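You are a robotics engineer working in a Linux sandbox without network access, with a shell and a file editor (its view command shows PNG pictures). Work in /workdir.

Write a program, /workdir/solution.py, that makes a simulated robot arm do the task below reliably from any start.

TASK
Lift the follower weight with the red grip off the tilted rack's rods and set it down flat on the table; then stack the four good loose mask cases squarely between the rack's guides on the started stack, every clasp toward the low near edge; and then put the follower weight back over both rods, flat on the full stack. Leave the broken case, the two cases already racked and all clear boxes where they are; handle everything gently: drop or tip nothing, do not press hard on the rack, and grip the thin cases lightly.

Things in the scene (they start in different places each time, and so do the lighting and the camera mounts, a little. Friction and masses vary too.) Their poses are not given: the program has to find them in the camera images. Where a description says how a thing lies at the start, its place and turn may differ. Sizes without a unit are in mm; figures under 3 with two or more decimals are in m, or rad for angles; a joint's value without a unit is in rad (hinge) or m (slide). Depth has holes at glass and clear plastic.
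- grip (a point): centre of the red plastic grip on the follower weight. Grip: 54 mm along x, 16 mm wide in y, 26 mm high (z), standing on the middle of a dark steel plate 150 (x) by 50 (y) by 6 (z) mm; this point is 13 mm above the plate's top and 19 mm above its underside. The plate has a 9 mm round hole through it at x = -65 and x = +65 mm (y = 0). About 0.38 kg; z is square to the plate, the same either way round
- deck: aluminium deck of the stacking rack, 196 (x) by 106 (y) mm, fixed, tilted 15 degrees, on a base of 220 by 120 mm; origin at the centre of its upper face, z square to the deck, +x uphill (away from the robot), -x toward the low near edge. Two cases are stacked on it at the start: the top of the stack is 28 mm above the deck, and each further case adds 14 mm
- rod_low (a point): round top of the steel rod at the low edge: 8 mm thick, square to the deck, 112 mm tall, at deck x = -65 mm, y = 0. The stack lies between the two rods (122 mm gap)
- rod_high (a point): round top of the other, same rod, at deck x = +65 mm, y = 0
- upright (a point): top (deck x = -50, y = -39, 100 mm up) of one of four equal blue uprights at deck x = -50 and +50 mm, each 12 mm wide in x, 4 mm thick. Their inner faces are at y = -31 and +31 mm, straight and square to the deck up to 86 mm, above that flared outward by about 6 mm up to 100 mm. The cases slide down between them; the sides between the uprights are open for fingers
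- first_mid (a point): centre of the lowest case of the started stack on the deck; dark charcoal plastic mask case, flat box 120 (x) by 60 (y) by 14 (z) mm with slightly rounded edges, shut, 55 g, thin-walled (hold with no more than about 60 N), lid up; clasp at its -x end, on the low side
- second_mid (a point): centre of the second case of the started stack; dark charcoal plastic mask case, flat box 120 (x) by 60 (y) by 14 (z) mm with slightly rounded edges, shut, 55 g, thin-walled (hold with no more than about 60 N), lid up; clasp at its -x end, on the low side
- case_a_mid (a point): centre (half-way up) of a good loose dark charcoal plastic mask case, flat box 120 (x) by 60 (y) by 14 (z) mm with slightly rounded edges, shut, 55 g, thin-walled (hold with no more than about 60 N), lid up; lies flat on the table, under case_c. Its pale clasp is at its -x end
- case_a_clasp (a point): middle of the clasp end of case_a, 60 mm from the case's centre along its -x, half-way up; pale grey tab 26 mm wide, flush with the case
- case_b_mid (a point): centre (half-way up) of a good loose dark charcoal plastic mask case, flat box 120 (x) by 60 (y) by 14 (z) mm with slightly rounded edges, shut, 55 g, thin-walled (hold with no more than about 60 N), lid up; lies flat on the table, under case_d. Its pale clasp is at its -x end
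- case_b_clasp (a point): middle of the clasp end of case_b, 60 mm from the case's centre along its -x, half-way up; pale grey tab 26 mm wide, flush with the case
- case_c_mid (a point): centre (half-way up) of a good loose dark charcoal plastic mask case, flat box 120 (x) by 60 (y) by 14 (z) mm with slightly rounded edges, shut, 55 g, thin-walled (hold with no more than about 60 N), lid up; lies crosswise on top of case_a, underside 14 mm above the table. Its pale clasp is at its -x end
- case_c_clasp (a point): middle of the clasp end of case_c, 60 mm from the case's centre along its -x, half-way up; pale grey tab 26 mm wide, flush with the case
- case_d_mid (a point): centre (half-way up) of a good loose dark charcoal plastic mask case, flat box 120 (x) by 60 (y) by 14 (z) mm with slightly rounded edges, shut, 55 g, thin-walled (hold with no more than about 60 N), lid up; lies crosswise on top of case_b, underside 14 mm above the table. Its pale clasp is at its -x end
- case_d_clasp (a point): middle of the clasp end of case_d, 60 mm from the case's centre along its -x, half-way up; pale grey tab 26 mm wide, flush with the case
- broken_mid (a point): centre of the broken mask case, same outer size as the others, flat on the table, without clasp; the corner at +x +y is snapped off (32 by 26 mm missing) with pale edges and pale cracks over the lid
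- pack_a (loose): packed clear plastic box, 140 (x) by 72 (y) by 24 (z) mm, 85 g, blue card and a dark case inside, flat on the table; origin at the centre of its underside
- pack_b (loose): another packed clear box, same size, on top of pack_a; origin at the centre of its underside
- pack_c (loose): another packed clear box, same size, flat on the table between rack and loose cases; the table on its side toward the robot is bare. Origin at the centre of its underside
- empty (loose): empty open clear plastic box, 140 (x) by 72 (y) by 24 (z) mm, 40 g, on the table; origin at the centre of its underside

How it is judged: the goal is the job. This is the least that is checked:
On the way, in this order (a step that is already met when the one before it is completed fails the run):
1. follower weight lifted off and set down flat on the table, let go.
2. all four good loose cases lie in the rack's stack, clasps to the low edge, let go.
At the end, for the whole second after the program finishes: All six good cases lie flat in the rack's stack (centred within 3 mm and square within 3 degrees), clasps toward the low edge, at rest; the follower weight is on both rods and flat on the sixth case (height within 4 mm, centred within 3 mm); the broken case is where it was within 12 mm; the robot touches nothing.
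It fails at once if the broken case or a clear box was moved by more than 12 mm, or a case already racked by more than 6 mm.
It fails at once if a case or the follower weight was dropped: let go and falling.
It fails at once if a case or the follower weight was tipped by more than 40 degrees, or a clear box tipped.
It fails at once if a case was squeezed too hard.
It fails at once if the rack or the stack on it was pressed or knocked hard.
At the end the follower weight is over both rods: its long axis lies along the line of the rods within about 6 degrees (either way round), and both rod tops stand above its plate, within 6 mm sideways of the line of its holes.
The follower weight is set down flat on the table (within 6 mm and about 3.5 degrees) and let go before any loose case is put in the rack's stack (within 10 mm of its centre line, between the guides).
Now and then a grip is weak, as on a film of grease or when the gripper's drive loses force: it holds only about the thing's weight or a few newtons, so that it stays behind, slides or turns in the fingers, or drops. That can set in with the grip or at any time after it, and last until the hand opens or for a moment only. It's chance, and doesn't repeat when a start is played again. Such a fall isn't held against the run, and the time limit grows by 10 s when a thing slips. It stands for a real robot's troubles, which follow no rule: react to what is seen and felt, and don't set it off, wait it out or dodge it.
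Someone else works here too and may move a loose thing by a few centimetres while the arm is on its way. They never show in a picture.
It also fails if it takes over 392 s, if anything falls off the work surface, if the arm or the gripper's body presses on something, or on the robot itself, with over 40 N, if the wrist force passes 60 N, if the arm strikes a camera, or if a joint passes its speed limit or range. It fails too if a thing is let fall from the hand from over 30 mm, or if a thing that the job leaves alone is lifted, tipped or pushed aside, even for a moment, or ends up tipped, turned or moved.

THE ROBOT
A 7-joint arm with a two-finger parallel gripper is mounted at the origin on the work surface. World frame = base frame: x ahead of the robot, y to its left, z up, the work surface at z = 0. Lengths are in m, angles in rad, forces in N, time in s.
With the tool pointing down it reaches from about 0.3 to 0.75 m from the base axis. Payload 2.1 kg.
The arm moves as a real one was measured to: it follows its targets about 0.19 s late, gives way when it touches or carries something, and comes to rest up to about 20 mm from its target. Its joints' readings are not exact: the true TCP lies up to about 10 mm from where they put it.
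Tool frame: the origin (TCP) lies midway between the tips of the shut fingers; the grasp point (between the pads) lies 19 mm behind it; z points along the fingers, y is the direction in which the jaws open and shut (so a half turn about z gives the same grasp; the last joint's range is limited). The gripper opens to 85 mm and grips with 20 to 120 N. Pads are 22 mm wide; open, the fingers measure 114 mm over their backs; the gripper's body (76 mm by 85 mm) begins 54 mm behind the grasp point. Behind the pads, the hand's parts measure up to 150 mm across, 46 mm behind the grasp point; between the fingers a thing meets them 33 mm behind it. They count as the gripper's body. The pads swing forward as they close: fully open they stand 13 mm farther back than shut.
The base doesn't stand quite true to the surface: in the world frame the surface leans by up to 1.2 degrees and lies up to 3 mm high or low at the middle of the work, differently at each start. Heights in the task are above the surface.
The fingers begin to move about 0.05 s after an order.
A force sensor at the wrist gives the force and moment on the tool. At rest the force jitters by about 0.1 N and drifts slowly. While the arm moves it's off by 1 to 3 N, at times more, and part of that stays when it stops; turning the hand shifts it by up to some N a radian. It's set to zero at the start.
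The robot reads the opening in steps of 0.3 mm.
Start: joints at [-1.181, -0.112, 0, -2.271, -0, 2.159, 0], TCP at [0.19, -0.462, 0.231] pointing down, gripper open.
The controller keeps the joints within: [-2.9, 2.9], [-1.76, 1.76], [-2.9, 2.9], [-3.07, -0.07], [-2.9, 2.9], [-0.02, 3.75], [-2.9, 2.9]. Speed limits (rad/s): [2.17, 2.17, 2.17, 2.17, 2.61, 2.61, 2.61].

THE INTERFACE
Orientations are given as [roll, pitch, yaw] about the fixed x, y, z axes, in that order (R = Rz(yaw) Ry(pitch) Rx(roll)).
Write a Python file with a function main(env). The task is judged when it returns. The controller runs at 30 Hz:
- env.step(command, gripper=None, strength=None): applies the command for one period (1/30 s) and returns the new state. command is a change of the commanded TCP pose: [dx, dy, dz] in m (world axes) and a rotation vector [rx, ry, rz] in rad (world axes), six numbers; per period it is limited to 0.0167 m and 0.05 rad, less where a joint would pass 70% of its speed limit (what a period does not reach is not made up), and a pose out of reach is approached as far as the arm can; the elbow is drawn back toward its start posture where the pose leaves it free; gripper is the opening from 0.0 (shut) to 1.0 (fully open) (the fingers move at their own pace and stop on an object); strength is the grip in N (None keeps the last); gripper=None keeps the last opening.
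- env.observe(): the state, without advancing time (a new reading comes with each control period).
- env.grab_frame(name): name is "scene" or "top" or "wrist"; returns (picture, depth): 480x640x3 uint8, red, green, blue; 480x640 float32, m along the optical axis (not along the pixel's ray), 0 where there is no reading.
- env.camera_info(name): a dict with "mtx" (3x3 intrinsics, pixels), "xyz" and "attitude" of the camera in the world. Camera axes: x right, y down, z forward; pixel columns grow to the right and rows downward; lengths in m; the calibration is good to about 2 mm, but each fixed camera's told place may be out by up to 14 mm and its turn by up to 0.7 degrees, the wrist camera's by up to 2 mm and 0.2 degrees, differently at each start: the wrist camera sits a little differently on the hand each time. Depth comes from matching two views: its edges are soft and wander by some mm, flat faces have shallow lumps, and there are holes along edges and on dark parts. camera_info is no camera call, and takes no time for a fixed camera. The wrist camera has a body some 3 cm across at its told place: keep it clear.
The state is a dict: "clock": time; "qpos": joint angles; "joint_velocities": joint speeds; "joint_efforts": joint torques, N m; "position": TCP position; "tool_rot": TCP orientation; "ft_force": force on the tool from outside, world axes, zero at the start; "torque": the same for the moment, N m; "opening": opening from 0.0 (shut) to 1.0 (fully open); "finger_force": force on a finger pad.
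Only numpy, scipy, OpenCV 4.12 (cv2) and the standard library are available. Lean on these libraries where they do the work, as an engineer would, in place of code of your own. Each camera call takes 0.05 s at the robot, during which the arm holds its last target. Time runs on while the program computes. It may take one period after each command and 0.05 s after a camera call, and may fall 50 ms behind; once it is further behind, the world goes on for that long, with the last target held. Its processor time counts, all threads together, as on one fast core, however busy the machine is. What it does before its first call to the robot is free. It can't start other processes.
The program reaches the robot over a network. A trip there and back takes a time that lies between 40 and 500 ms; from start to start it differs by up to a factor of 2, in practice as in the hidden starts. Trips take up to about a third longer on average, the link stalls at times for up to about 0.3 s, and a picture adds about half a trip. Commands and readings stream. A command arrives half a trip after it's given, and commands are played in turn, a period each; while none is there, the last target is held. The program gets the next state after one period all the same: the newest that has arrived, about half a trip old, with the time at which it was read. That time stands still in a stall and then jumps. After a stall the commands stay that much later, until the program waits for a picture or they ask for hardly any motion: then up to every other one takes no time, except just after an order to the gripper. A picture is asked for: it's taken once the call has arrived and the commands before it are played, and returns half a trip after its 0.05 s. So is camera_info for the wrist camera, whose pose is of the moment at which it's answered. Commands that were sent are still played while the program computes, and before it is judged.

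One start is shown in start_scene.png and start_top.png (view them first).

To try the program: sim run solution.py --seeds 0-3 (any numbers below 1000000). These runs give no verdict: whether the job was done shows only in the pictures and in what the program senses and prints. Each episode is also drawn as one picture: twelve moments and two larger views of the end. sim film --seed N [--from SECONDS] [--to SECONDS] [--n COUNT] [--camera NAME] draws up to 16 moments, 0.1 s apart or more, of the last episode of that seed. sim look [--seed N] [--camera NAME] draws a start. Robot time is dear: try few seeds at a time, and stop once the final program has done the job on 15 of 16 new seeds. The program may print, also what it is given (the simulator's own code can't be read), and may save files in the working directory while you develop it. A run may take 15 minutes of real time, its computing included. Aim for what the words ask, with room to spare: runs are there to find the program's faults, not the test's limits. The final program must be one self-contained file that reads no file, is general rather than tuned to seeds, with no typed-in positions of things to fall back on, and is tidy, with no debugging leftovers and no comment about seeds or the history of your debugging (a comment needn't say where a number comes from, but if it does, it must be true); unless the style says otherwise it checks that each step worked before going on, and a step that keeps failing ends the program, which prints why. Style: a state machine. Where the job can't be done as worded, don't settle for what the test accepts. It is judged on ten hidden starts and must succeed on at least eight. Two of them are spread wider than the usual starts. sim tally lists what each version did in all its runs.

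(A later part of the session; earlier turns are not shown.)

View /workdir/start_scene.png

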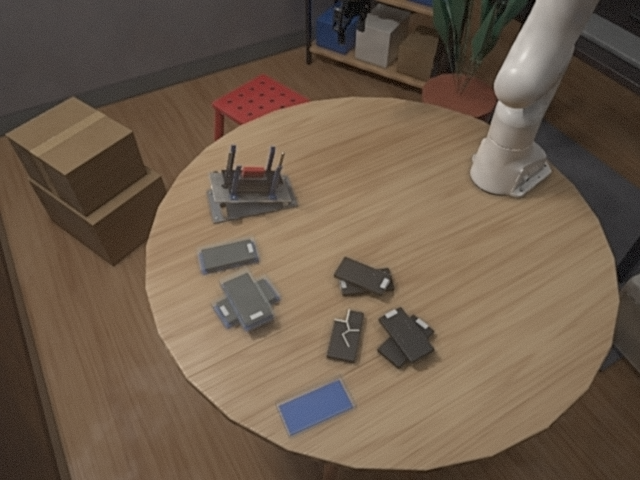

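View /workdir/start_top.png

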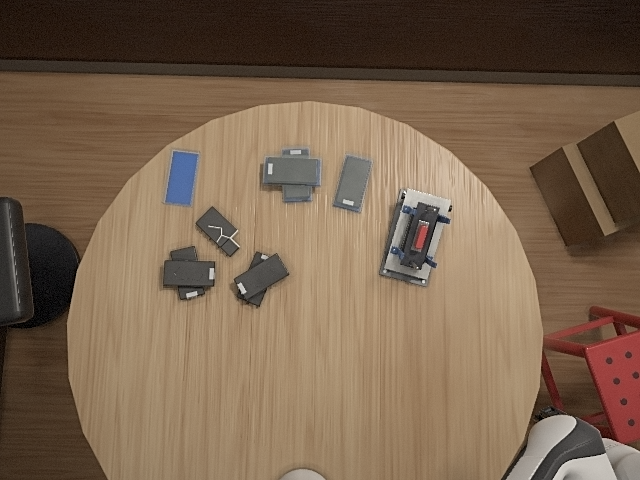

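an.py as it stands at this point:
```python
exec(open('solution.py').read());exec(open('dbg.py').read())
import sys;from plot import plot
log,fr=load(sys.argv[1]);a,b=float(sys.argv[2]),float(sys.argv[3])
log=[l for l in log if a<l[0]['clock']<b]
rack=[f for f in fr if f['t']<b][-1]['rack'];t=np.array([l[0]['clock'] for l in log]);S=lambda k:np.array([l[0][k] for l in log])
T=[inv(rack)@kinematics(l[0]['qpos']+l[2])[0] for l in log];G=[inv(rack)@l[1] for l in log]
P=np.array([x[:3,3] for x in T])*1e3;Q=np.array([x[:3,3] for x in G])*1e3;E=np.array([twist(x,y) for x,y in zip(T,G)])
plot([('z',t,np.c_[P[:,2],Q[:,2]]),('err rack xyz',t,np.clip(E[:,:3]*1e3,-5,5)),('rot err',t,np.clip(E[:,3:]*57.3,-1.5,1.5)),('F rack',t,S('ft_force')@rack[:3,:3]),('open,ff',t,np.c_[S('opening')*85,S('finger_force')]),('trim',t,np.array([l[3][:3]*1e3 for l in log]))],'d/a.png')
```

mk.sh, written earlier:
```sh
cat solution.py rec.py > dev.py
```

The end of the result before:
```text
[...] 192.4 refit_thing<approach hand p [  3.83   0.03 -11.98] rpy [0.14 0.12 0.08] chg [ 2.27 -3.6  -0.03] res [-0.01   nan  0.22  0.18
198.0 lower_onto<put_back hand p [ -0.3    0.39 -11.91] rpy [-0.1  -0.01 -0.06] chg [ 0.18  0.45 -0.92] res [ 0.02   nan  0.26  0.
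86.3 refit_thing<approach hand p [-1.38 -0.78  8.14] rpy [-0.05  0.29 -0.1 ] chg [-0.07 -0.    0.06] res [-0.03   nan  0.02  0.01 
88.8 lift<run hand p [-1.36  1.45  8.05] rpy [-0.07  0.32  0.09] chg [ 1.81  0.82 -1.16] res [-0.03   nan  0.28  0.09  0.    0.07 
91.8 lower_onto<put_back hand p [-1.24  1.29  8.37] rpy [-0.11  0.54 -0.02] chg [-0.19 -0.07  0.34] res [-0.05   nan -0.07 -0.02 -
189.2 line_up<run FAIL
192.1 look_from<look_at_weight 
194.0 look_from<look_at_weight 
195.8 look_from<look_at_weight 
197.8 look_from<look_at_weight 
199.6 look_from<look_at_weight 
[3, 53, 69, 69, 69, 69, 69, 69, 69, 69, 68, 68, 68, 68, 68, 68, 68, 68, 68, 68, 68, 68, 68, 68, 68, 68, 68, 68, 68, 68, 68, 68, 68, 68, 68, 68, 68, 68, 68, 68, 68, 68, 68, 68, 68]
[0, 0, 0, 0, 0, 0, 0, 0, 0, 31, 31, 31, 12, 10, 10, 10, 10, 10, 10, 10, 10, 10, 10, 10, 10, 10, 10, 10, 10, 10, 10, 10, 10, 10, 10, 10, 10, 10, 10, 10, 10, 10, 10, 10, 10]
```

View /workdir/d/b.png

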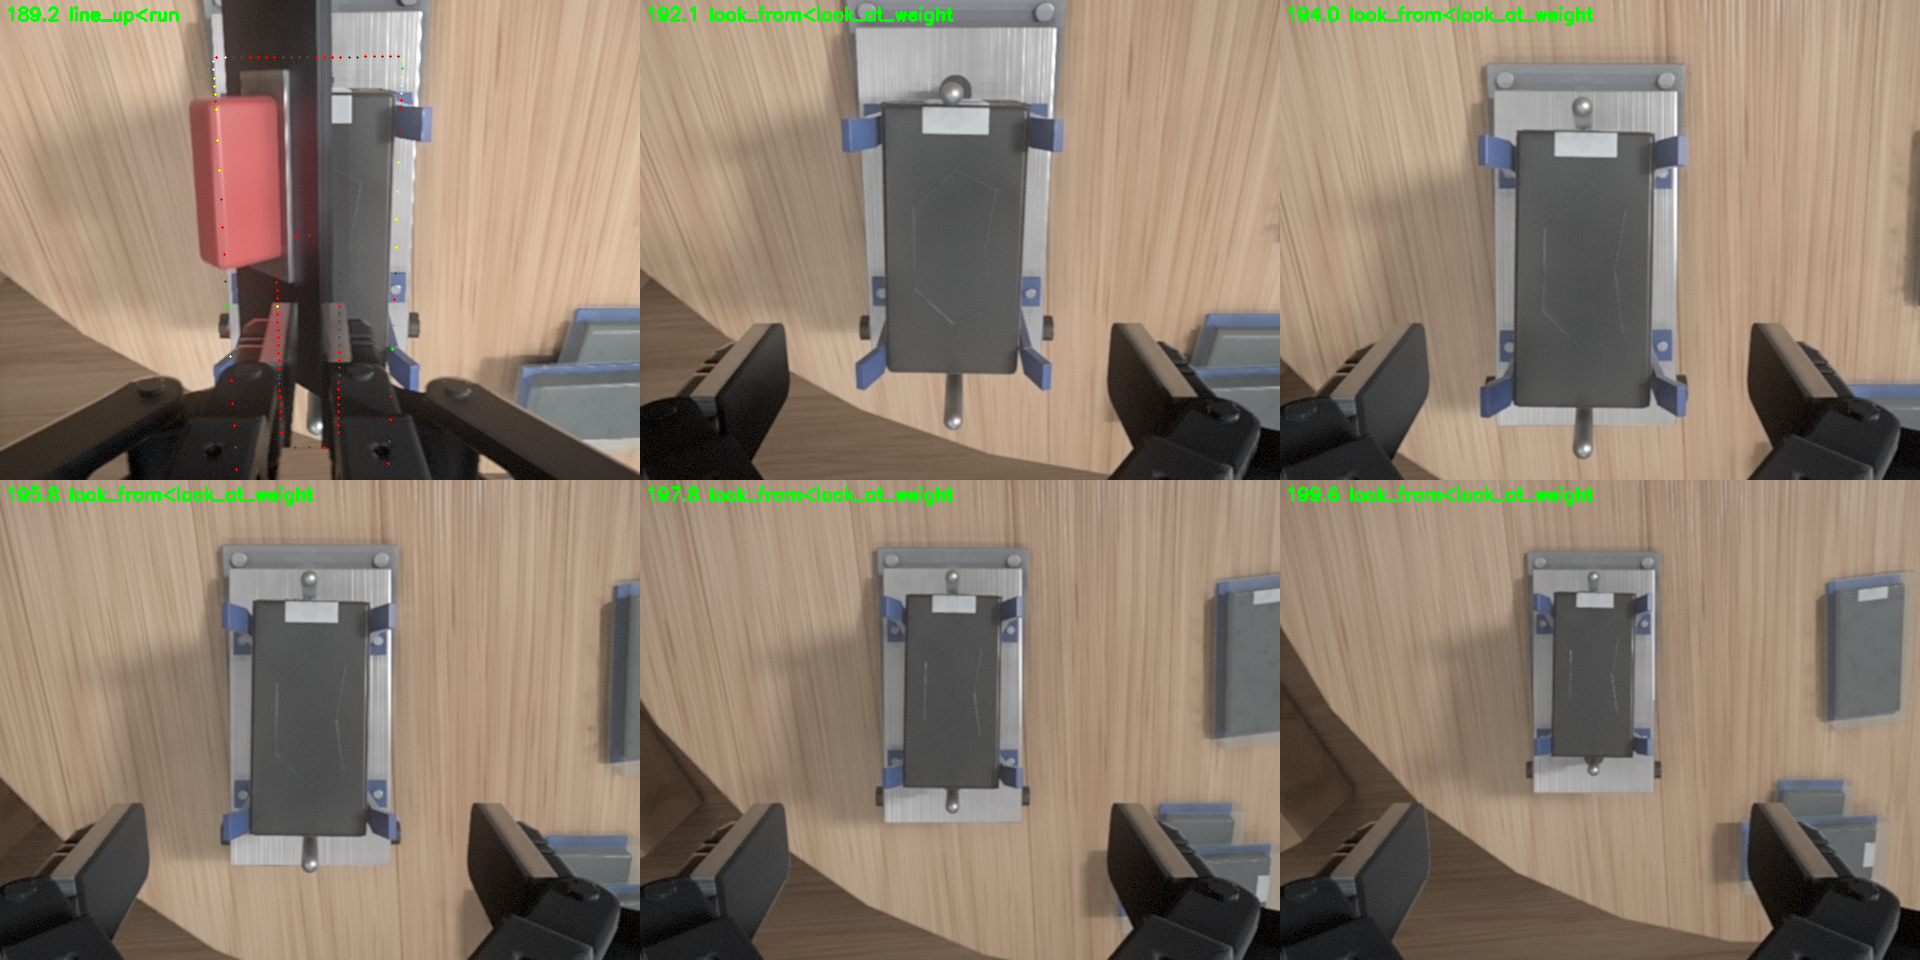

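```bash
cd /workdir; python3 an.py d/run5486081.pkl 186 200
```

View /workdir/d/a.png

View /workdir/d/c.png

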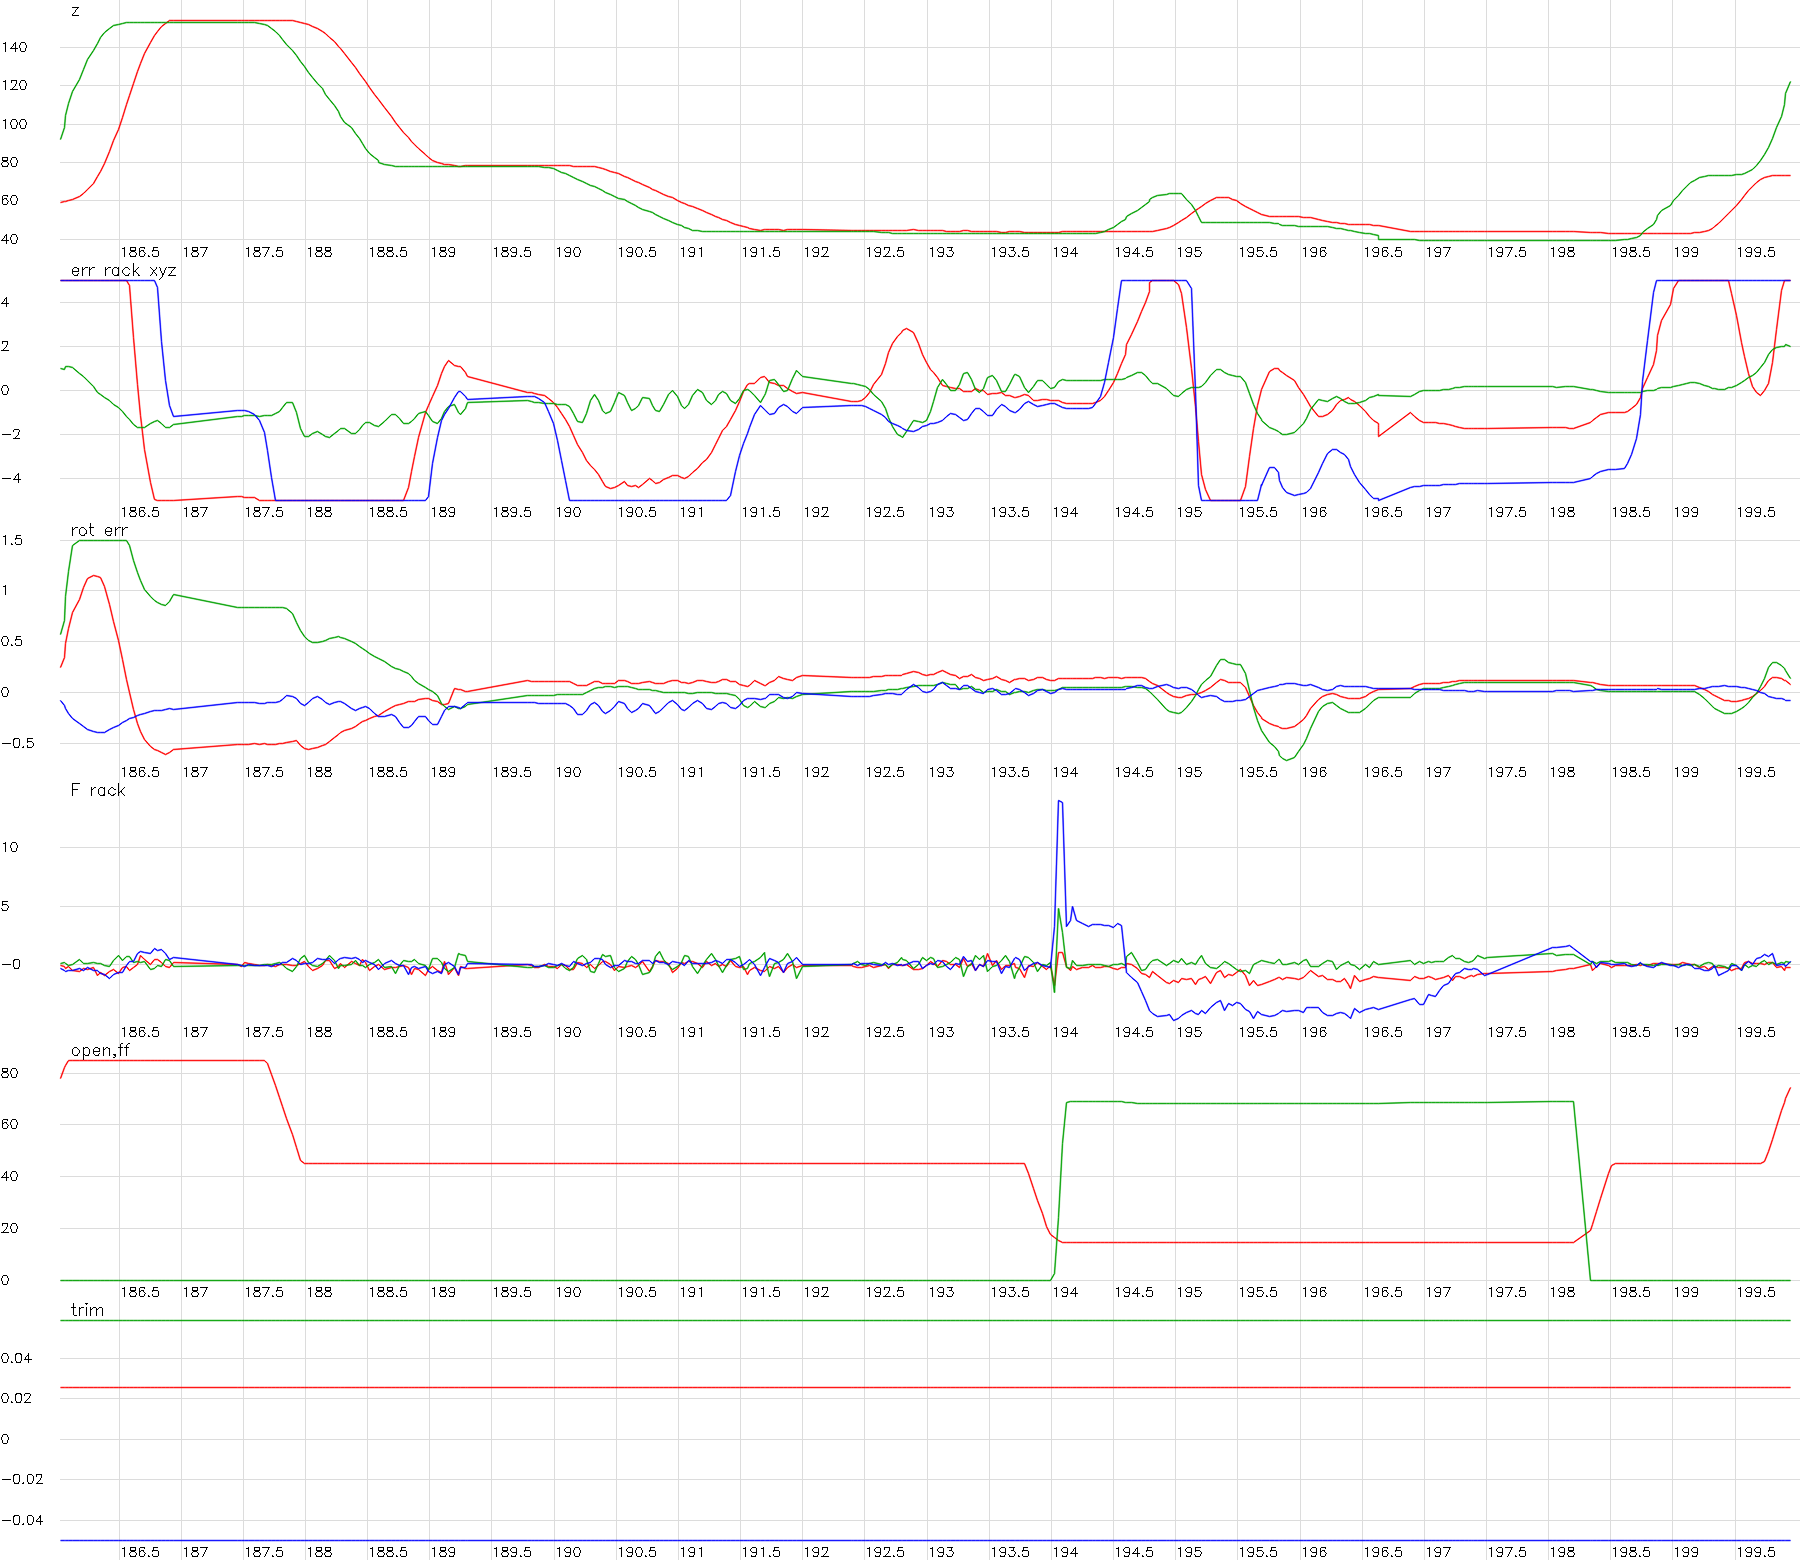

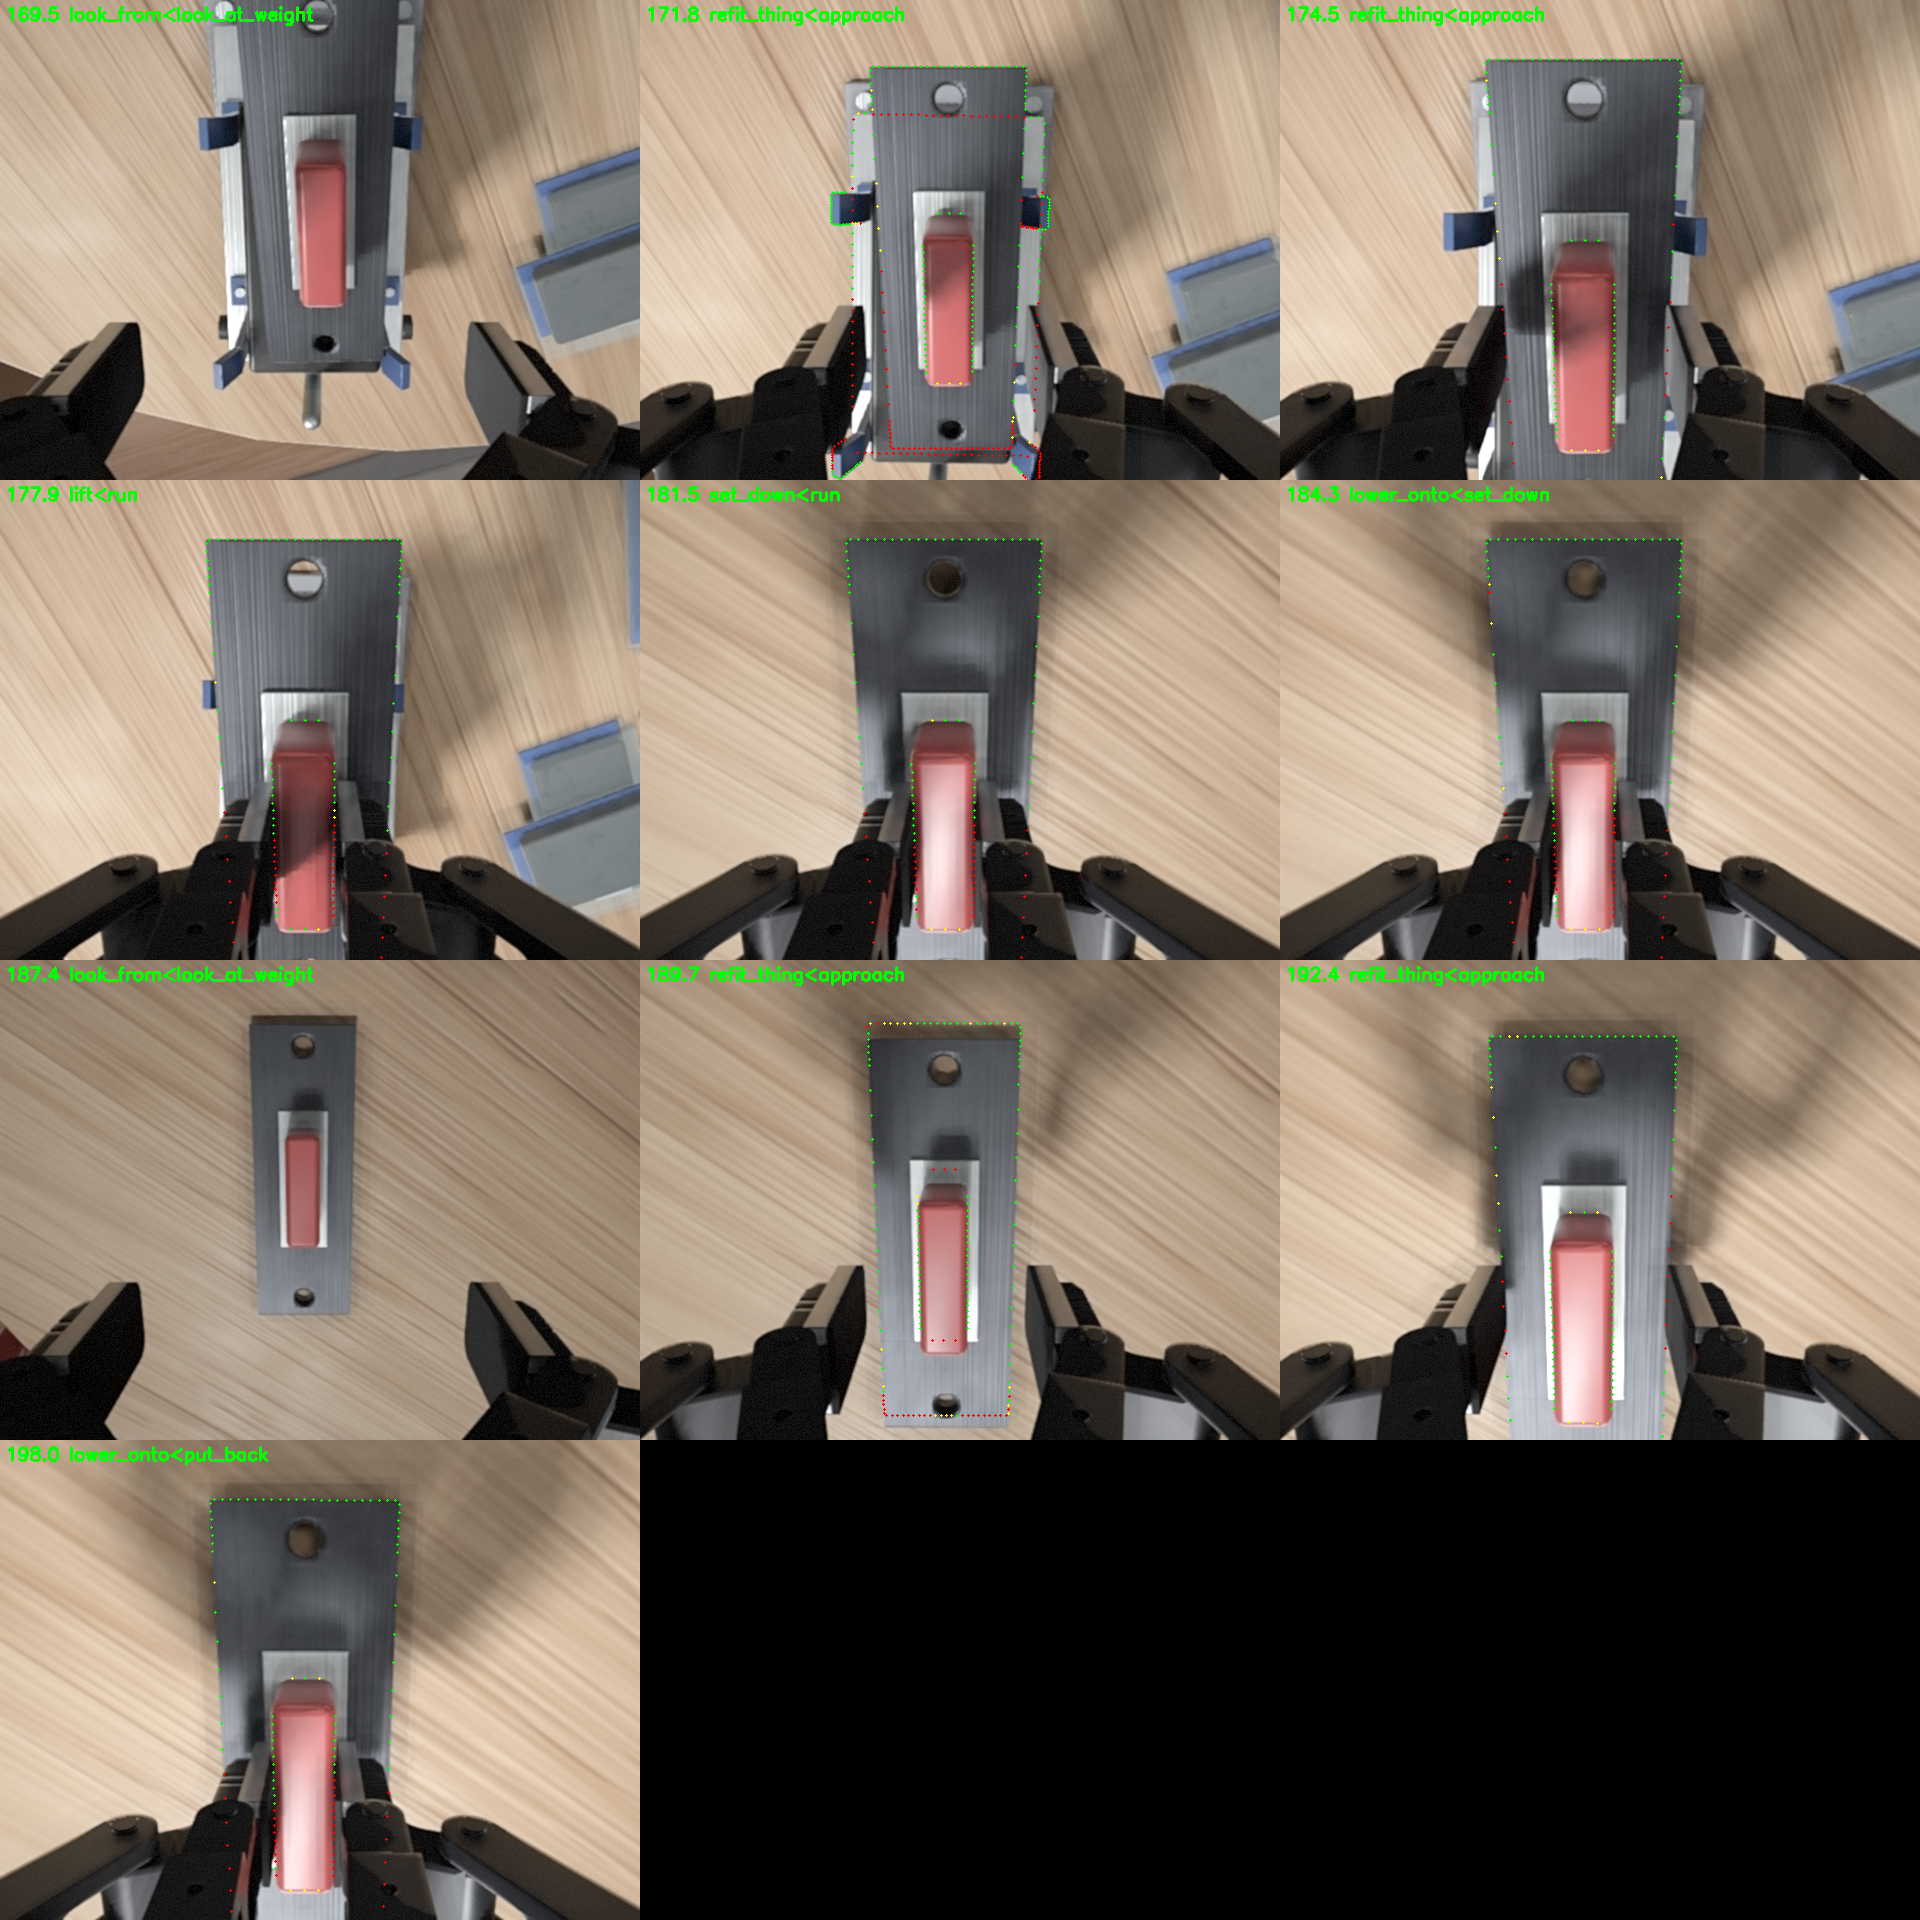

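```bash
cd /workdir && cat -n solution.py | sed -n 1,520p
```

```bash
cd /workdir && cat -n solution.py | sed -n 520,900p
```

```bash
cd /workdir && cat -n solution.py | sed -n '900,$p'; cat ed.py; cat mk.sh; cat short.py
```

```text
     1	"""Restack a tilted rack: follower weight off, four mask cases in, weight back on.
     2	
     3	The top camera says roughly where things are. The wrist camera measures them, and
     4	whatever is in the hand, by fitting their known edges and faces to its picture.
     5	The job itself is the state machine in class Job. Poses are 4x4 matrices; units
     6	are m, rad, N and s.
     7	"""
     8	from collections import Counter, deque, namedtuple
     9	from functools import cached_property
    10	from itertools import chain, product
    11	
    12	import cv2
    13	import numpy as np
    14	from scipy.ndimage import gaussian_filter1d
    15	from scipy.optimize import least_squares
    16	from scipy.spatial.transform import Rotation
    17	
    18	MM = 0.001
    19	DEG = np.pi / 180
    20	UP = np.array([0.0, 0.0, 1.0])
    21	
    22	# The rack, in its deck frame.
    23	RACK_TILT = 15 * DEG
    24	ROD_TOP = 112 * MM
    25	CASE_HEIGHT = 14 * MM
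    26	STARTED_STACK, FULL_STACK = 2, 6
    27	
    28	REACH = (0.3, 0.76)     # from the base axis, with the tool pointing down
    29	ROOMY_REACH = 0.37      # beyond this the elbow and wrist have range to spare
    30	
    31	
    32	# ---------------------------------------------------------------- geometry
    33	
    34	def pose(xyz=(0, 0, 0), rotvec=(0, 0, 0)):
    35	    result = np.eye(4)
    36	    result[:3, :3] = cv2.Rodrigues(np.array(rotvec, float))[0]
    37	    result[:3, 3] = xyz
    38	    return result
    39	
    40	
    41	def pose_from_rpy(xyz, rpy):
    42	    return pose(xyz, Rotation.from_euler("xyz", rpy).as_rotvec())
    43	
    44	
    45	def pose_from_axes(origin, x_hint, z_axis):
    46	    y_axis = np.cross(z_axis, x_hint)
    47	    y_axis /= np.linalg.norm(y_axis)
    48	    result = pose(origin)
    49	    result[:3, :3] = np.column_stack([np.cross(y_axis, z_axis), y_axis, z_axis])
    50	    return result
    51	
    52	
    53	def apply(frame, points):
    54	    return points @ frame[:3, :3].T + frame[:3, 3]
    55	
    56	
    57	def inv(frame):
    58	    return np.linalg.inv(frame)
    59	
    60	
    61	def twist(start, end):
    62	    """Shift and rotation vector, in world axes, that take start to end."""
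    63	    turn = Rotation.from_matrix(end[:3, :3] @ start[:3, :3].T).as_rotvec()
    64	    return np.r_[end[:3, 3] - start[:3, 3], turn]
    65	
    66	
    67	def moved(frame, by):
    68	    """The frame after a twist (or only a shift) in world axes."""
    69	    result = pose(frame[:3, 3] + by[:3], by[3:] if len(by) == 6 else (0, 0, 0))
    70	    result[:3, :3] = result[:3, :3] @ frame[:3, :3]
    71	    return result
    72	
    73	
    74	def gap(a, b):
    75	    """Distance and angle between two poses."""
    76	    difference = twist(a, b)
    77	    return np.linalg.norm(difference[:3]), np.linalg.norm(difference[3:])
    78	
    79	
    80	def near(a, b, distance, angle):
    81	    apart, turned = gap(a, b)
    82	    return apart < distance and turned < angle
    83	
    84	
    85	def yaw_of(frame):
    86	    return np.arctan2(frame[1, 0], frame[0, 0])
    87	
    88	
    89	def tilt_of(frame):
    90	    return np.arccos(min(1.0, abs(frame[2, 2])))
    91	
    92	
    93	def wrap(angle):
    94	    return (angle + np.pi) % (2 * np.pi) - np.pi
    95	
    96	
    97	def principal_axes(points):
    98	    """Centre and axes (rows, longest first) of a point set."""
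    99	    return points.mean(0), np.linalg.eigh(np.cov(points.T))[1].T[::-1]
   100	
   101	
   102	def fit_plane(points, origin, normal, gates):
   103	    """Refit a plane to the points within ever narrower gates; its normal points up."""
   104	    inliers = points[:0]
   105	    for gate in gates:
   106	        inliers = points[np.abs((points - origin) @ normal) < gate]
   107	        if len(inliers) < 10:
   108	            break
   109	        origin, axes = principal_axes(inliers)
   110	        normal = axes[2] * np.copysign(1, axes[2, 2])
   111	    return origin, normal, inliers
   112	
   113	
   114	def grid(xs, ys, z):
   115	    """Points of a grid given in mm."""
   116	    return np.array([(x, y, z) for x in xs for y in ys], float) * MM
   117	
   118	
   119	HALF_TURN = pose(rotvec=(0, 0, np.pi))
   120	POINT_DOWN = pose(rotvec=(np.pi, 0, 0))
   121	
   122	
   123	# ---------------------------------------------------------------- pictures
   124	
   125	def square(size):
   126	    return np.ones((max(1, round(size)),) * 2, np.uint8)
   127	
   128	
   129	def opened(image, size):
   130	    return cv2.morphologyEx(image.astype(np.uint8), cv2.MORPH_OPEN, square(size // 2 * 2 + 1))
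   131	
   132	
   133	def blobs(mask, least):
   134	    """Masks of the connected regions with at least so many pixels, largest first."""
   135	    _, labels, stats, _ = cv2.connectedComponentsWithStats(mask.astype(np.uint8))
   136	    areas = stats[1:, cv2.CC_STAT_AREA]
   137	    return [labels == i + 1 for i in np.argsort(-areas) if areas[i] >= least]
   138	
   139	
   140	class View:
   141	    """A colour and depth picture with the pose it was taken from."""
   142	
   143	    def __init__(self, rgb, depth, intrinsics, camera):
   144	        self.rgb = rgb.astype(np.float32)
   145	        self.grey = cv2.GaussianBlur(cv2.cvtColor(rgb, cv2.COLOR_RGB2GRAY), (3, 3), 0)
   146	        self.depth = cv2.medianBlur(depth, 5)
   147	        self.valid = self.depth > 0
   148	        self.focal, self.centre = intrinsics[0, 0], intrinsics[:2, 2]
   149	        self.camera = camera
   150	
   151	    @cached_property
   152	    def points(self):
   153	        rows, columns = np.indices(self.depth.shape)
   154	        return self.lift(np.stack([columns, rows], -1), self.depth)
   155	
   156	    @cached_property
   157	    def nearest(self):
   158	        """Least depth around each pixel, to tell what is hidden."""
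   159	        return cv2.erode(np.where(self.valid, self.depth, np.float32(9)), square(7))
   160	
   161	    def lift(self, pixels, depth):
   162	        xy = (pixels - self.centre) / self.focal * depth[..., None]
   163	        return apply(self.camera, np.concatenate([xy, depth[..., None]], -1))
   164	
   165	    def project(self, points):
   166	        local = apply(inv(self.camera), points)
   167	        depth = np.maximum(local[..., 2], MM)
   168	        return local[..., :2] / depth[..., None] * self.focal + self.centre, depth
   169	
   170	    def at(self, image, pixels):
   171	        """Values of an image at the nearest pixels, 0 outside it."""
   172	        u, v = np.round(pixels).astype(int).reshape(-1, 2).T
   173	        inside = (u >= 0) & (u < image.shape[1]) & (v >= 0) & (v < image.shape[0])
   174	        values = np.zeros(len(u), image.dtype)
   175	        values[inside] = image[v[inside], u[inside]]
   176	        return values.reshape(pixels.shape[:-1])
   177	
   178	    def rise(self, frame, samples):
   179	        """Height of the seen surface over sample points of a frame; NaN where none is read."""
   180	        pixels, _ = self.project(apply(frame, samples))
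   181	        depth = self.at(self.depth, pixels)
   182	        seen = apply(inv(frame), self.lift(pixels, depth))
   183	        return np.where(depth > 0, seen[:, 2] - samples[:, 2], np.nan)
   184	
   185	    def brightness(self, frame, samples):
   186	        return float(np.median(self.at(self.grey, self.project(apply(frame, samples))[0])))
   187	
   188	
   189	# ---------------------------------------------------------------- model fitting
   190	
   191	# Colour mixes that are higher on the inner side of an edge.
   192	PALE, DARK, BLUE, RED = (.33, .33, .33), (-1, 0, 0), (-1, 0, 1), (1, -.5, -.5)
   193	
   194	
   195	def edge(start, end, outward, colour, pitch=2.0):
   196	    """Samples along an edge given in mm: rows of point, tangent, outward direction, colour."""
   197	    start, end = np.array(start, float), np.array(end, float)
   198	    length = np.linalg.norm(end - start)
   199	    points = np.linspace(start, end, max(3, int(length / pitch))) * MM
   200	    rest = np.r_[(end - start) / length, outward, colour]
   201	    return np.hstack([points, np.tile(rest, (len(points), 1))])
   202	
   203	
   204	def box_outline(eye, half_x, half_y, bottom, top, radius, colour, grazing=8 * DEG):
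   205	    """Silhouette of a flat box with rounded edges (mm) as seen from a point above it.
   206	
   207	    A side seen at less than the grazing angle mirrors its surroundings and doesn't show.
   208	    """
   209	    edges = []
   210	    for axis, half, span in ((0, half_x, half_y), (1, half_y, half_x)):
   211	        along = np.eye(3)[1 - axis] * (span - radius - 1)
   212	        for sign in (-1, 1):
   213	            outward = np.eye(3)[axis] * sign
   214	            beyond = eye @ outward / MM - half
   215	            slant = np.arctan2(-beyond, eye[2] / MM - top)
   216	            height = bottom + radius if slant < -grazing else top - radius
   217	            middle = (outward * (half - radius + radius * np.cos(slant))
   218	                      + UP * (height + radius * np.sin(slant)))
   219	            edges.append(edge(middle - along, middle + along, outward, colour))
   220	    return np.vstack(edges)
   221	
   222	
   223	def case_edges(eye):
   224	    clasp = [edge((-48.1, -11, 7), (-48.1, 11, 7), (1, 0, 0), PALE, 1)]
   225	    clasp += [edge((-57, 13.3 * s, 7), (-50, 13.3 * s, 7), (0, s, 0), PALE, 1) for s in (-1, 1)]
   226	    return np.vstack([box_outline(eye, 59.55, 29.55, -7, 7, 3, DARK, 18 * DEG)] + clasp)
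   227	
   228	
   229	def weight_edges(eye):
   230	    plate = box_outline(eye, 74.8, 24.9, 0, 6, 0, DARK)
   231	    # On the stack, the middle of the plate's sides is easily mistaken for the case under it.
   232	    kept = (np.abs(plate[:, 0]) > 61 * MM) | (np.arange(len(plate)) % 4 == 0)
   233	    return np.vstack([plate[kept], box_outline(eye, 26.8, 7.8, 6, 32, 3, RED)])
   234	
   235	
   236	def rack_edges(eye):
   237	    edges = [edge((-98, -50, 0), (-98, 50, 0), (-1, 0, 0), PALE, 4),
   238	             edge((98, -50, 0), (98, 50, 0), (1, 0, 0), BLUE, 4)]
   239	    for s in (-1, 1):
   240	        edges.append(edge((-95, 53 * s, 0), (70, 53 * s, 0), (0, s, 0), (-.3, 0, 1), 6))
   241	        for x in (-50, 50):
   242	            edges += [
   243	                edge((x - 5, 41 * s, 99), (x + 5, 41 * s, 99), (0, s, 0), BLUE, 1),
   244	                edge((x + 6, 32 * s, 88), (x + 6, 36.5 * s, 99), (1, 0, 0), BLUE, 1.5),
   245	                edge((x + 6, 37.5 * s, 100.3), (x + 6, 40 * s, 99.3), (1, 0, 0), BLUE, 0.7),
   246	                edge((x - 6, 37.5 * s, 92), (x - 6, 40.3 * s, 98), (-1, 0, 0), BLUE, 1.5)]
   247	    return np.vstack(edges)
   248	
   249	
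   250	# Frames: a case at its centre, the weight at the middle of its underside, the rack on its deck.
   251	Model = namedtuple("Model", "edges face")
   252	CASE = Model(case_edges, grid(range(-54, 55, 6), range(-24, 25, 6), 7))
   253	WEIGHT = Model(weight_edges, np.vstack([
   254	    grid(range(-70, 71, 5), (-20, -16, 16, 20), 6),
   255	    grid((-54, -48, -42, -36, 42, 48, 54), (-10, -5, 0, 5, 10), 6),
   256	    grid(range(-21, 22, 6), (-3, 3), 32)]))
   257	RACK = Model(rack_edges, np.vstack([
   258	    grid(range(-34, 35, 6), (-48, -43, 43, 48), 0),
   259	    grid((-93, -87, -81), range(-48, 49, 6), 0),
   260	    grid((81, 87, 93), (-48, -42, 42, 48), 0)]))
   261	
   262	
   263	def match_edges(view, frame, edges, reach):
   264	    """Find each edge sample in the picture, up to reach metres aside.
   265	
   266	    Returns which samples were found, the directions (model axes) in which they
   267	    were sought, and how far along those they lie.
   268	    """
   269	    points = apply(frame, edges[:, :3])
   270	    sight = points - view.camera[:3, 3]
   271	    normals = np.cross(sight, edges[:, 3:6] @ frame[:3, :3].T)
   272	    normals /= np.linalg.norm(normals, axis=1, keepdims=True)
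   273	    normals *= np.sign(np.sum(normals * (edges[:, 6:9] @ frame[:3, :3].T), 1, keepdims=True))
   274	    pitch = 0.25 * MM
   275	    offsets = np.arange(-reach - 2 * pitch, reach + 2.5 * pitch, pitch)
   276	    pixels, depth = view.project(points[:, None] + offsets[:, None] * normals[:, None])
   277	    colours = cv2.remap(view.rgb, pixels.astype(np.float32), None, cv2.INTER_LINEAR,
   278	                        borderMode=cv2.BORDER_REPLICATE)
   279	    profile = cv2.GaussianBlur(np.einsum("nkc,nc->nk", colours, edges[:, 9:]), (5, 1), 0)
   280	    drop = profile[:, :-2] - profile[:, 2:]
   281	    rows, best = np.arange(len(edges)), drop[:, 1:-1].argmax(1) + 1
   282	    before, peak, after = (drop[rows, best + k] for k in (-1, 0, 1))
   283	    fraction = 0.5 * (before - after) / np.minimum(before - 2 * peak + after, -1e-6)
   284	    clear = view.at(view.nearest, pixels[rows, best + 1]) > depth[rows, best + 1] - 12 * MM
   285	    found = clear & (peak > 5) & (peak >= np.maximum(before, after))
   286	    return found, normals @ frame[:3, :3], offsets[best + 1] + fraction * pitch
   287	
   288	
   289	def fit_model(view, model, guess, reaches=(5, 3, 2, 1.2, 1.2)):
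   290	    """Refine a pose from colour edges and depth; None if the model isn't there.
   291	
   292	    reaches are the search widths (mm) of successive passes.
   293	    """
   294	    frame, total = guess, np.zeros(6)
   295	    prior = np.repeat((20 * MM, 20 * DEG), 3) ** -2.0
   296	    for reach in np.array(reaches) * MM:
   297	        edges = model.edges(apply(inv(frame), view.camera[:3, 3]))
   298	        found, normals, misses = match_edges(view, frame, edges, reach)
   299	        rise = view.rise(frame, model.face)
   300	        on_face = np.abs(rise) < 2 * reach
   301	        if found.sum() < 20 or on_face.sum() < 15:
   302	            return None
   303	        points = np.vstack([edges[found, :3], model.face[on_face]])
   304	        normals = np.vstack([normals[found], np.tile(UP, (on_face.sum(), 1))])
   305	        misses = np.r_[misses[found], rise[on_face]]
   306	        noise = np.r_[np.full(found.sum(), 0.4 * MM), np.full(on_face.sum(), 0.8 * MM)]
   307	        rows = np.hstack([normals, np.cross(points, normals)])
   308	        change = np.zeros(6)
   309	        for width in (4, 2, 1, 1):
   310	            scale = np.maximum(noise, reach / 4) * width
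   311	            weights = noise ** -2 / (1 + ((misses - rows @ change) / scale) ** 2) ** 2
   312	            change = np.linalg.solve(rows.T @ (weights[:, None] * rows) + np.diag(prior),
   313	                                     rows.T @ (weights * misses) - prior * total)
   314	        frame, total = frame @ pose(change[:3], change[3:]), total + change
   315	    agree = np.abs(misses - rows @ change)[:found.sum()] < 0.7 * MM
   316	    pinned = np.sum(normals[:found.sum()][agree, :2] ** 2, axis=0).min() > 6
   317	    return frame if pinned and agree.mean() > 0.55 else None
   318	
   319	
   320	# ---------------------------------------------------------------- finding things
   321	
   322	CLASP = grid((-56, -54, -52), range(-10, 11, 2), 7)
   323	CASE_MIDDLE = grid(range(-30, 31, 3), range(-15, 16, 3), 0)
   324	BESIDE_CLASP = grid((-56, -54, -52), (-23, -19, 19, 23), 7)
   325	GUIDES = np.vstack([grid((-55, -50, -45, 45, 50, 55), (-y - 2, -y + 2, y - 2, y + 2), z)
   326	                    for y, z in ((33, 60), (33, 72), (33, 86), (36, 93), (39, 100))]
   327	                   + [grid((-68, -62, 62, 68), (-3, 3), z) for z in range(62, 113, 10)])
   328	
   329	
   330	def has_clasp(view, case):
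   331	    return view.brightness(case, CLASP) > 1.3 * view.brightness(case, BESIDE_CLASP)
   332	
   333	
   334	def clasp_blobs(view, raised, distance):
   335	    """Point sets of the pale clasp-sized patches on raised things at about this distance."""
   336	    per_mm = view.focal * MM / distance
   337	    red, _, blue = np.moveaxis(view.rgb, -1, 0)
   338	    pallor = np.clip(np.minimum(red, 1.6 * blue - 0.6 * red), 1, 255) * raised    # low on wood
   339	    lid = opened(pallor, 17 * per_mm).astype(np.float32)
   340	    pale = opened((pallor > 1.3 * lid + 25) & (lid > 0), max(3, 5 * per_mm))
   341	    for blob in blobs(pale, 70 * per_mm ** 2):
   342	        pixels = np.argwhere(blob)[:, ::-1]
   343	        points = view.lift(pixels, np.full(len(pixels), np.median(view.depth[blob])))
   344	        centre, axes = principal_axes(points)
   345	        length, width = np.ptp((points - centre) @ axes[:2].T, axis=0) / MM
   346	        if 16 < length < 34 and width < 17:
   347	            yield view.points[blob]
   348	
   349	
   350	def find_table(view, guess, gates=(10, 4, 2, 2)):
   351	    """The table's plane as a frame, refitted from a guess."""
   352	    cloud = view.points[::5, ::5][view.valid[::5, ::5]]
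   353	    origin, normal, _ = fit_plane(cloud, guess[:3, 3], guess[:3, 2], np.array(gates) * MM)
   354	    return pose_from_axes(origin, (1, 0, 0), normal)
   355	
   356	
   357	def height_over(table, points):
   358	    return (points - table[:3, 3]) @ table[:3, 2]
   359	
   360	
   361	def on_table(table, xy, yaw):
   362	    """A frame lying flat on the table."""
   363	    origin = np.r_[xy, 0.0]
   364	    origin[2] -= height_over(table, origin) / table[2, 2]
   365	    return pose_from_axes(origin, (np.cos(yaw), np.sin(yaw), 0), table[:3, 2])
   366	
   367	
   368	def find_cases(view, table, distance):
   369	    """Poses of the whole cases that show their clasp, at about this distance from the camera."""
   370	    raised = view.valid & (height_over(table, view.points) > 7 * MM)
   371	    cloud = view.points[::3, ::3][raised[::3, ::3]]
   372	    cases = []
   373	    for patch in clasp_blobs(view, raised, distance):
   374	        middle, normal, patch = fit_plane(patch, np.median(patch, 0), UP, np.array([8, 2, 1]) * MM)
   375	        if len(patch) < 10:
   376	            continue
   377	        around = cloud[np.linalg.norm(cloud - middle, axis=1) < 32 * MM]
   378	        _, normal, lid = fit_plane(around, middle, normal, np.array([3, 2, 1.5]) * MM)
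   379	        if len(lid) < 30:
   380	            continue
   381	        axis = np.cross(principal_axes(patch)[1][0], normal)
   382	        for sign in (1, -1):
   383	            guess = pose_from_axes(middle, sign * axis, normal) @ pose((54 * MM, 0, -7 * MM))
   384	            if np.mean(np.abs(view.rise(guess, CASE.face)) < 4 * MM) < 0.4:
   385	                continue
   386	            case = fit_model(view, CASE, guess, (7, 4, 2, 1.2, 1.2))
   387	            if case is None or not has_clasp(view, case):
   388	                continue
   389	            rise = view.rise(case, CASE.face)
   390	            whole = np.mean(rise < -3 * MM) < 0.03
   391	            if whole and height_over(table, apply(case, CASE.face)).min() > 10 * MM:
   392	                cases.append(case)
   393	                break
   394	    return cases
   395	
   396	
   397	def is_covered(view, case):
   398	    rise = view.rise(case, CASE.face)
   399	    return np.mean((rise > 5 * MM) & (rise < 40 * MM)) > 0.08
   400	
   401	
   402	def hand_fits(view, table, case, grasp, opening):
   403	    """Whether there is room for the fingers beside a case, and for the hand above it."""
   404	    across = np.arange(35, opening / MM / 2 + 17, 2)
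   405	    below_boxes = height_over(table, case[:3, 3]) < 28 * MM
   406	    for side in (-1, 1):
   407	        rise = view.rise(case, grid(np.arange(-13, 14, 2) + grasp[0, 3] / MM, side * across, -3))
   408	        blocked = (rise > 0) & (rise < 70 * MM)
   409	        if below_boxes:
   410	            blocked |= np.isnan(rise)       # a clear box reads no depth
   411	        if blocked.mean() > 0.06:
   412	            return False
   413	    beyond_fingers = view.valid & (cv2.erode(view.nearest, square(15)) > 0.155)
   414	    cloud = view.points[::3, ::3][beyond_fingers[::3, ::3]]
   415	    return np.sum(inside_hand(case @ grasp, cloud)) < 10
   416	
   417	
   418	def inside_hand(tool, points, opening=None):
   419	    """Which points the hand would hit, with some clearance; the fingers count if an opening is given."""
   420	    x, y, z = apply(inv(tool), points).T / MM
   421	    # Tool x from and to, |y| from and to, least height over the TCP: linkage, body, camera, fingers.
   422	    boxes = [(-24, 24, 0, 78, 45), (-42, 42, 0, 47, 68), (-92, -42, 0, 25, 115)]
   423	    if opening is not None:
   424	        boxes.append((-14, 14, opening / MM / 2 - 2, opening / MM / 2 + 16, 0))
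   425	    return np.any([(x > back) & (x < front) & (np.abs(y) >= inner) & (np.abs(y) < outer) & (-z > above)
   426	                   for back, front, inner, outer, above in boxes], axis=0)
   427	
   428	
   429	def red_points(view, around, radius):
   430	    """Points of the largest red thing within radius of a place."""
   431	    red, green, blue = np.moveaxis(view.rgb, -1, 0)
   432	    redness = red - green - 1.5 * (green - blue)        # about nil on wood
   433	    mask = opened((redness > np.maximum(22, 0.18 * red)) & (red > 1.3 * np.maximum(green, blue))
   434	                  & view.valid, 3) > 0
   435	    points = view.points[mask]
   436	    mask[mask] = (np.linalg.norm(points[:, :2] - around[:2], axis=1) < radius) & (points[:, 2] > -0.02)
   437	    found = blobs(mask, 40)
   438	    return view.points[found[0]] if found else None
   439	
   440	
   441	def find_weight(view, around, heading):
   442	    """Pose of the weight near a place, with its x axis toward heading rather than away."""
   443	    red = red_points(view, around, 0.2)
   444	    if red is None:
   445	        return None
   446	    high = red[red[:, 2] > np.percentile(red[:, 2], 30)]
   447	    middle, normal, top = fit_plane(red, high.mean(0), UP, np.array([6, 3, 2, 1.5, 1]) * MM)
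   448	    if len(top) < 40:
   449	        return None
   450	    axis = principal_axes(top)[1][0]
   451	    guess = pose_from_axes(middle, axis * np.copysign(1, axis @ heading), normal)
   452	    return fit_model(view, WEIGHT, guess @ pose((0, 0, -32 * MM)), (6, 4, 2, 1.2, 1.2))
   453	
   454	
   455	Hint = namedtuple("Hint", "xy yaw height")
   456	
   457	
   458	class TableMap:
   459	    """What the top camera tells: where the table is bare and where things roughly lie."""
   460	
   461	    CELL = 5 * MM
   462	    XS, YS = np.arange(0, 0.9, CELL), np.arange(-0.7, 0.7, CELL)
   463	
   464	    def __init__(self):
   465	        self.cells = np.stack(np.meshgrid(self.XS, self.YS, indexing="ij"), -1)
   466	        self.bare = np.zeros(self.cells.shape[:2], bool)
   467	        self.shift = np.zeros(2)    # from the top camera's world to the arm's
   468	
   469	    def update(self, view):
   470	        """Take in a top picture; cells that the arm hides keep their state."""
   471	        self.view = view
   472	        self.table = find_table(view, pose(), (40, 15, 6, 5))
   473	        self.height = np.where(view.valid, height_over(self.table, view.points), np.inf)
   474	        bare = np.abs(self.height) < 7 * MM
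   475	        bare |= opened(~bare, 3) == 0
   476	        arm = cv2.dilate((view.valid & (self.height > 0.18)).astype(np.uint8), square(15))
   477	        points = np.dstack([self.cells, np.zeros(self.bare.shape)])
   478	        points[..., 2] = -height_over(self.table, points)
   479	        pixels, _ = view.project(points)
   480	        self.bare = np.where(view.at(arm, pixels) > 0, self.bare, view.at(bare, pixels))
   481	        self.room = cv2.distanceTransform(self.bare.astype(np.uint8), cv2.DIST_L2, 5) * self.CELL
   482	
   483	    def room_at(self, xy):
   484	        """Distance from places to the nearest thing or table edge."""
   485	        index = (xy - self.shift - (self.XS[0], self.YS[0])) / self.CELL
   486	        return self.view.at(self.room, index[..., ::-1])
   487	
   488	    def free_spot(self, wish, room, avoid):
   489	        """The place within easy reach nearest to wish that has this much room, or None."""
   490	        places = self.cells.reshape(-1, 2) + self.shift
   491	        reach = np.linalg.norm(places, axis=1)
   492	        good = (self.room.ravel() > room) & (reach > ROOMY_REACH) & (reach < 0.65)
   493	        for xy, radius in avoid:
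   494	            good &= np.linalg.norm(places - xy, axis=1) > radius
   495	        if not good.any():
   496	            return None
   497	        return places[good][np.linalg.norm(places[good] - wish, axis=1).argmin()]
   498	
   499	    def rough_rack(self):
   500	        """The rack's pose from the red grip and the tall outline around it, or None."""
   501	        points = self.view.points
   502	        tall = (self.height > 15 * MM) & (self.height < 0.2)
   503	        red = red_points(self.view, self.table[:3, 3], 1.0)
   504	        if red is None:
   505	            return None
   506	        grip = np.median(red, 0)
   507	        nearby = tall & (np.linalg.norm(points[..., :2] - grip[:2], axis=-1) < 0.14)
   508	        axis = principal_axes(points[blobs(nearby, 1)[0]][:, :2])[1][0]
   509	        axis *= np.sign(axis @ grip[:2])
   510	        grip[2] = height_over(self.table, grip)
   511	        return (pose(grip, UP * np.arctan2(axis[1], axis[0]))
   512	                @ pose(rotvec=(0, -RACK_TILT, 0)) @ pose((0, 0, -58 * MM)))
   513	
   514	    def case_hints(self, fixtures):
   515	        """Where to look for loose cases, likeliest first: a list by their clasps, one of all low lumps.
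   516	
   517	        fixtures are (pose, half length, half width) of the things that aren't cases.
   518	        """
   519	        view = self.view
   520	        raised = opened((self.height > 7 * MM) & (self.height < 75 * MM), 3) > 0
```

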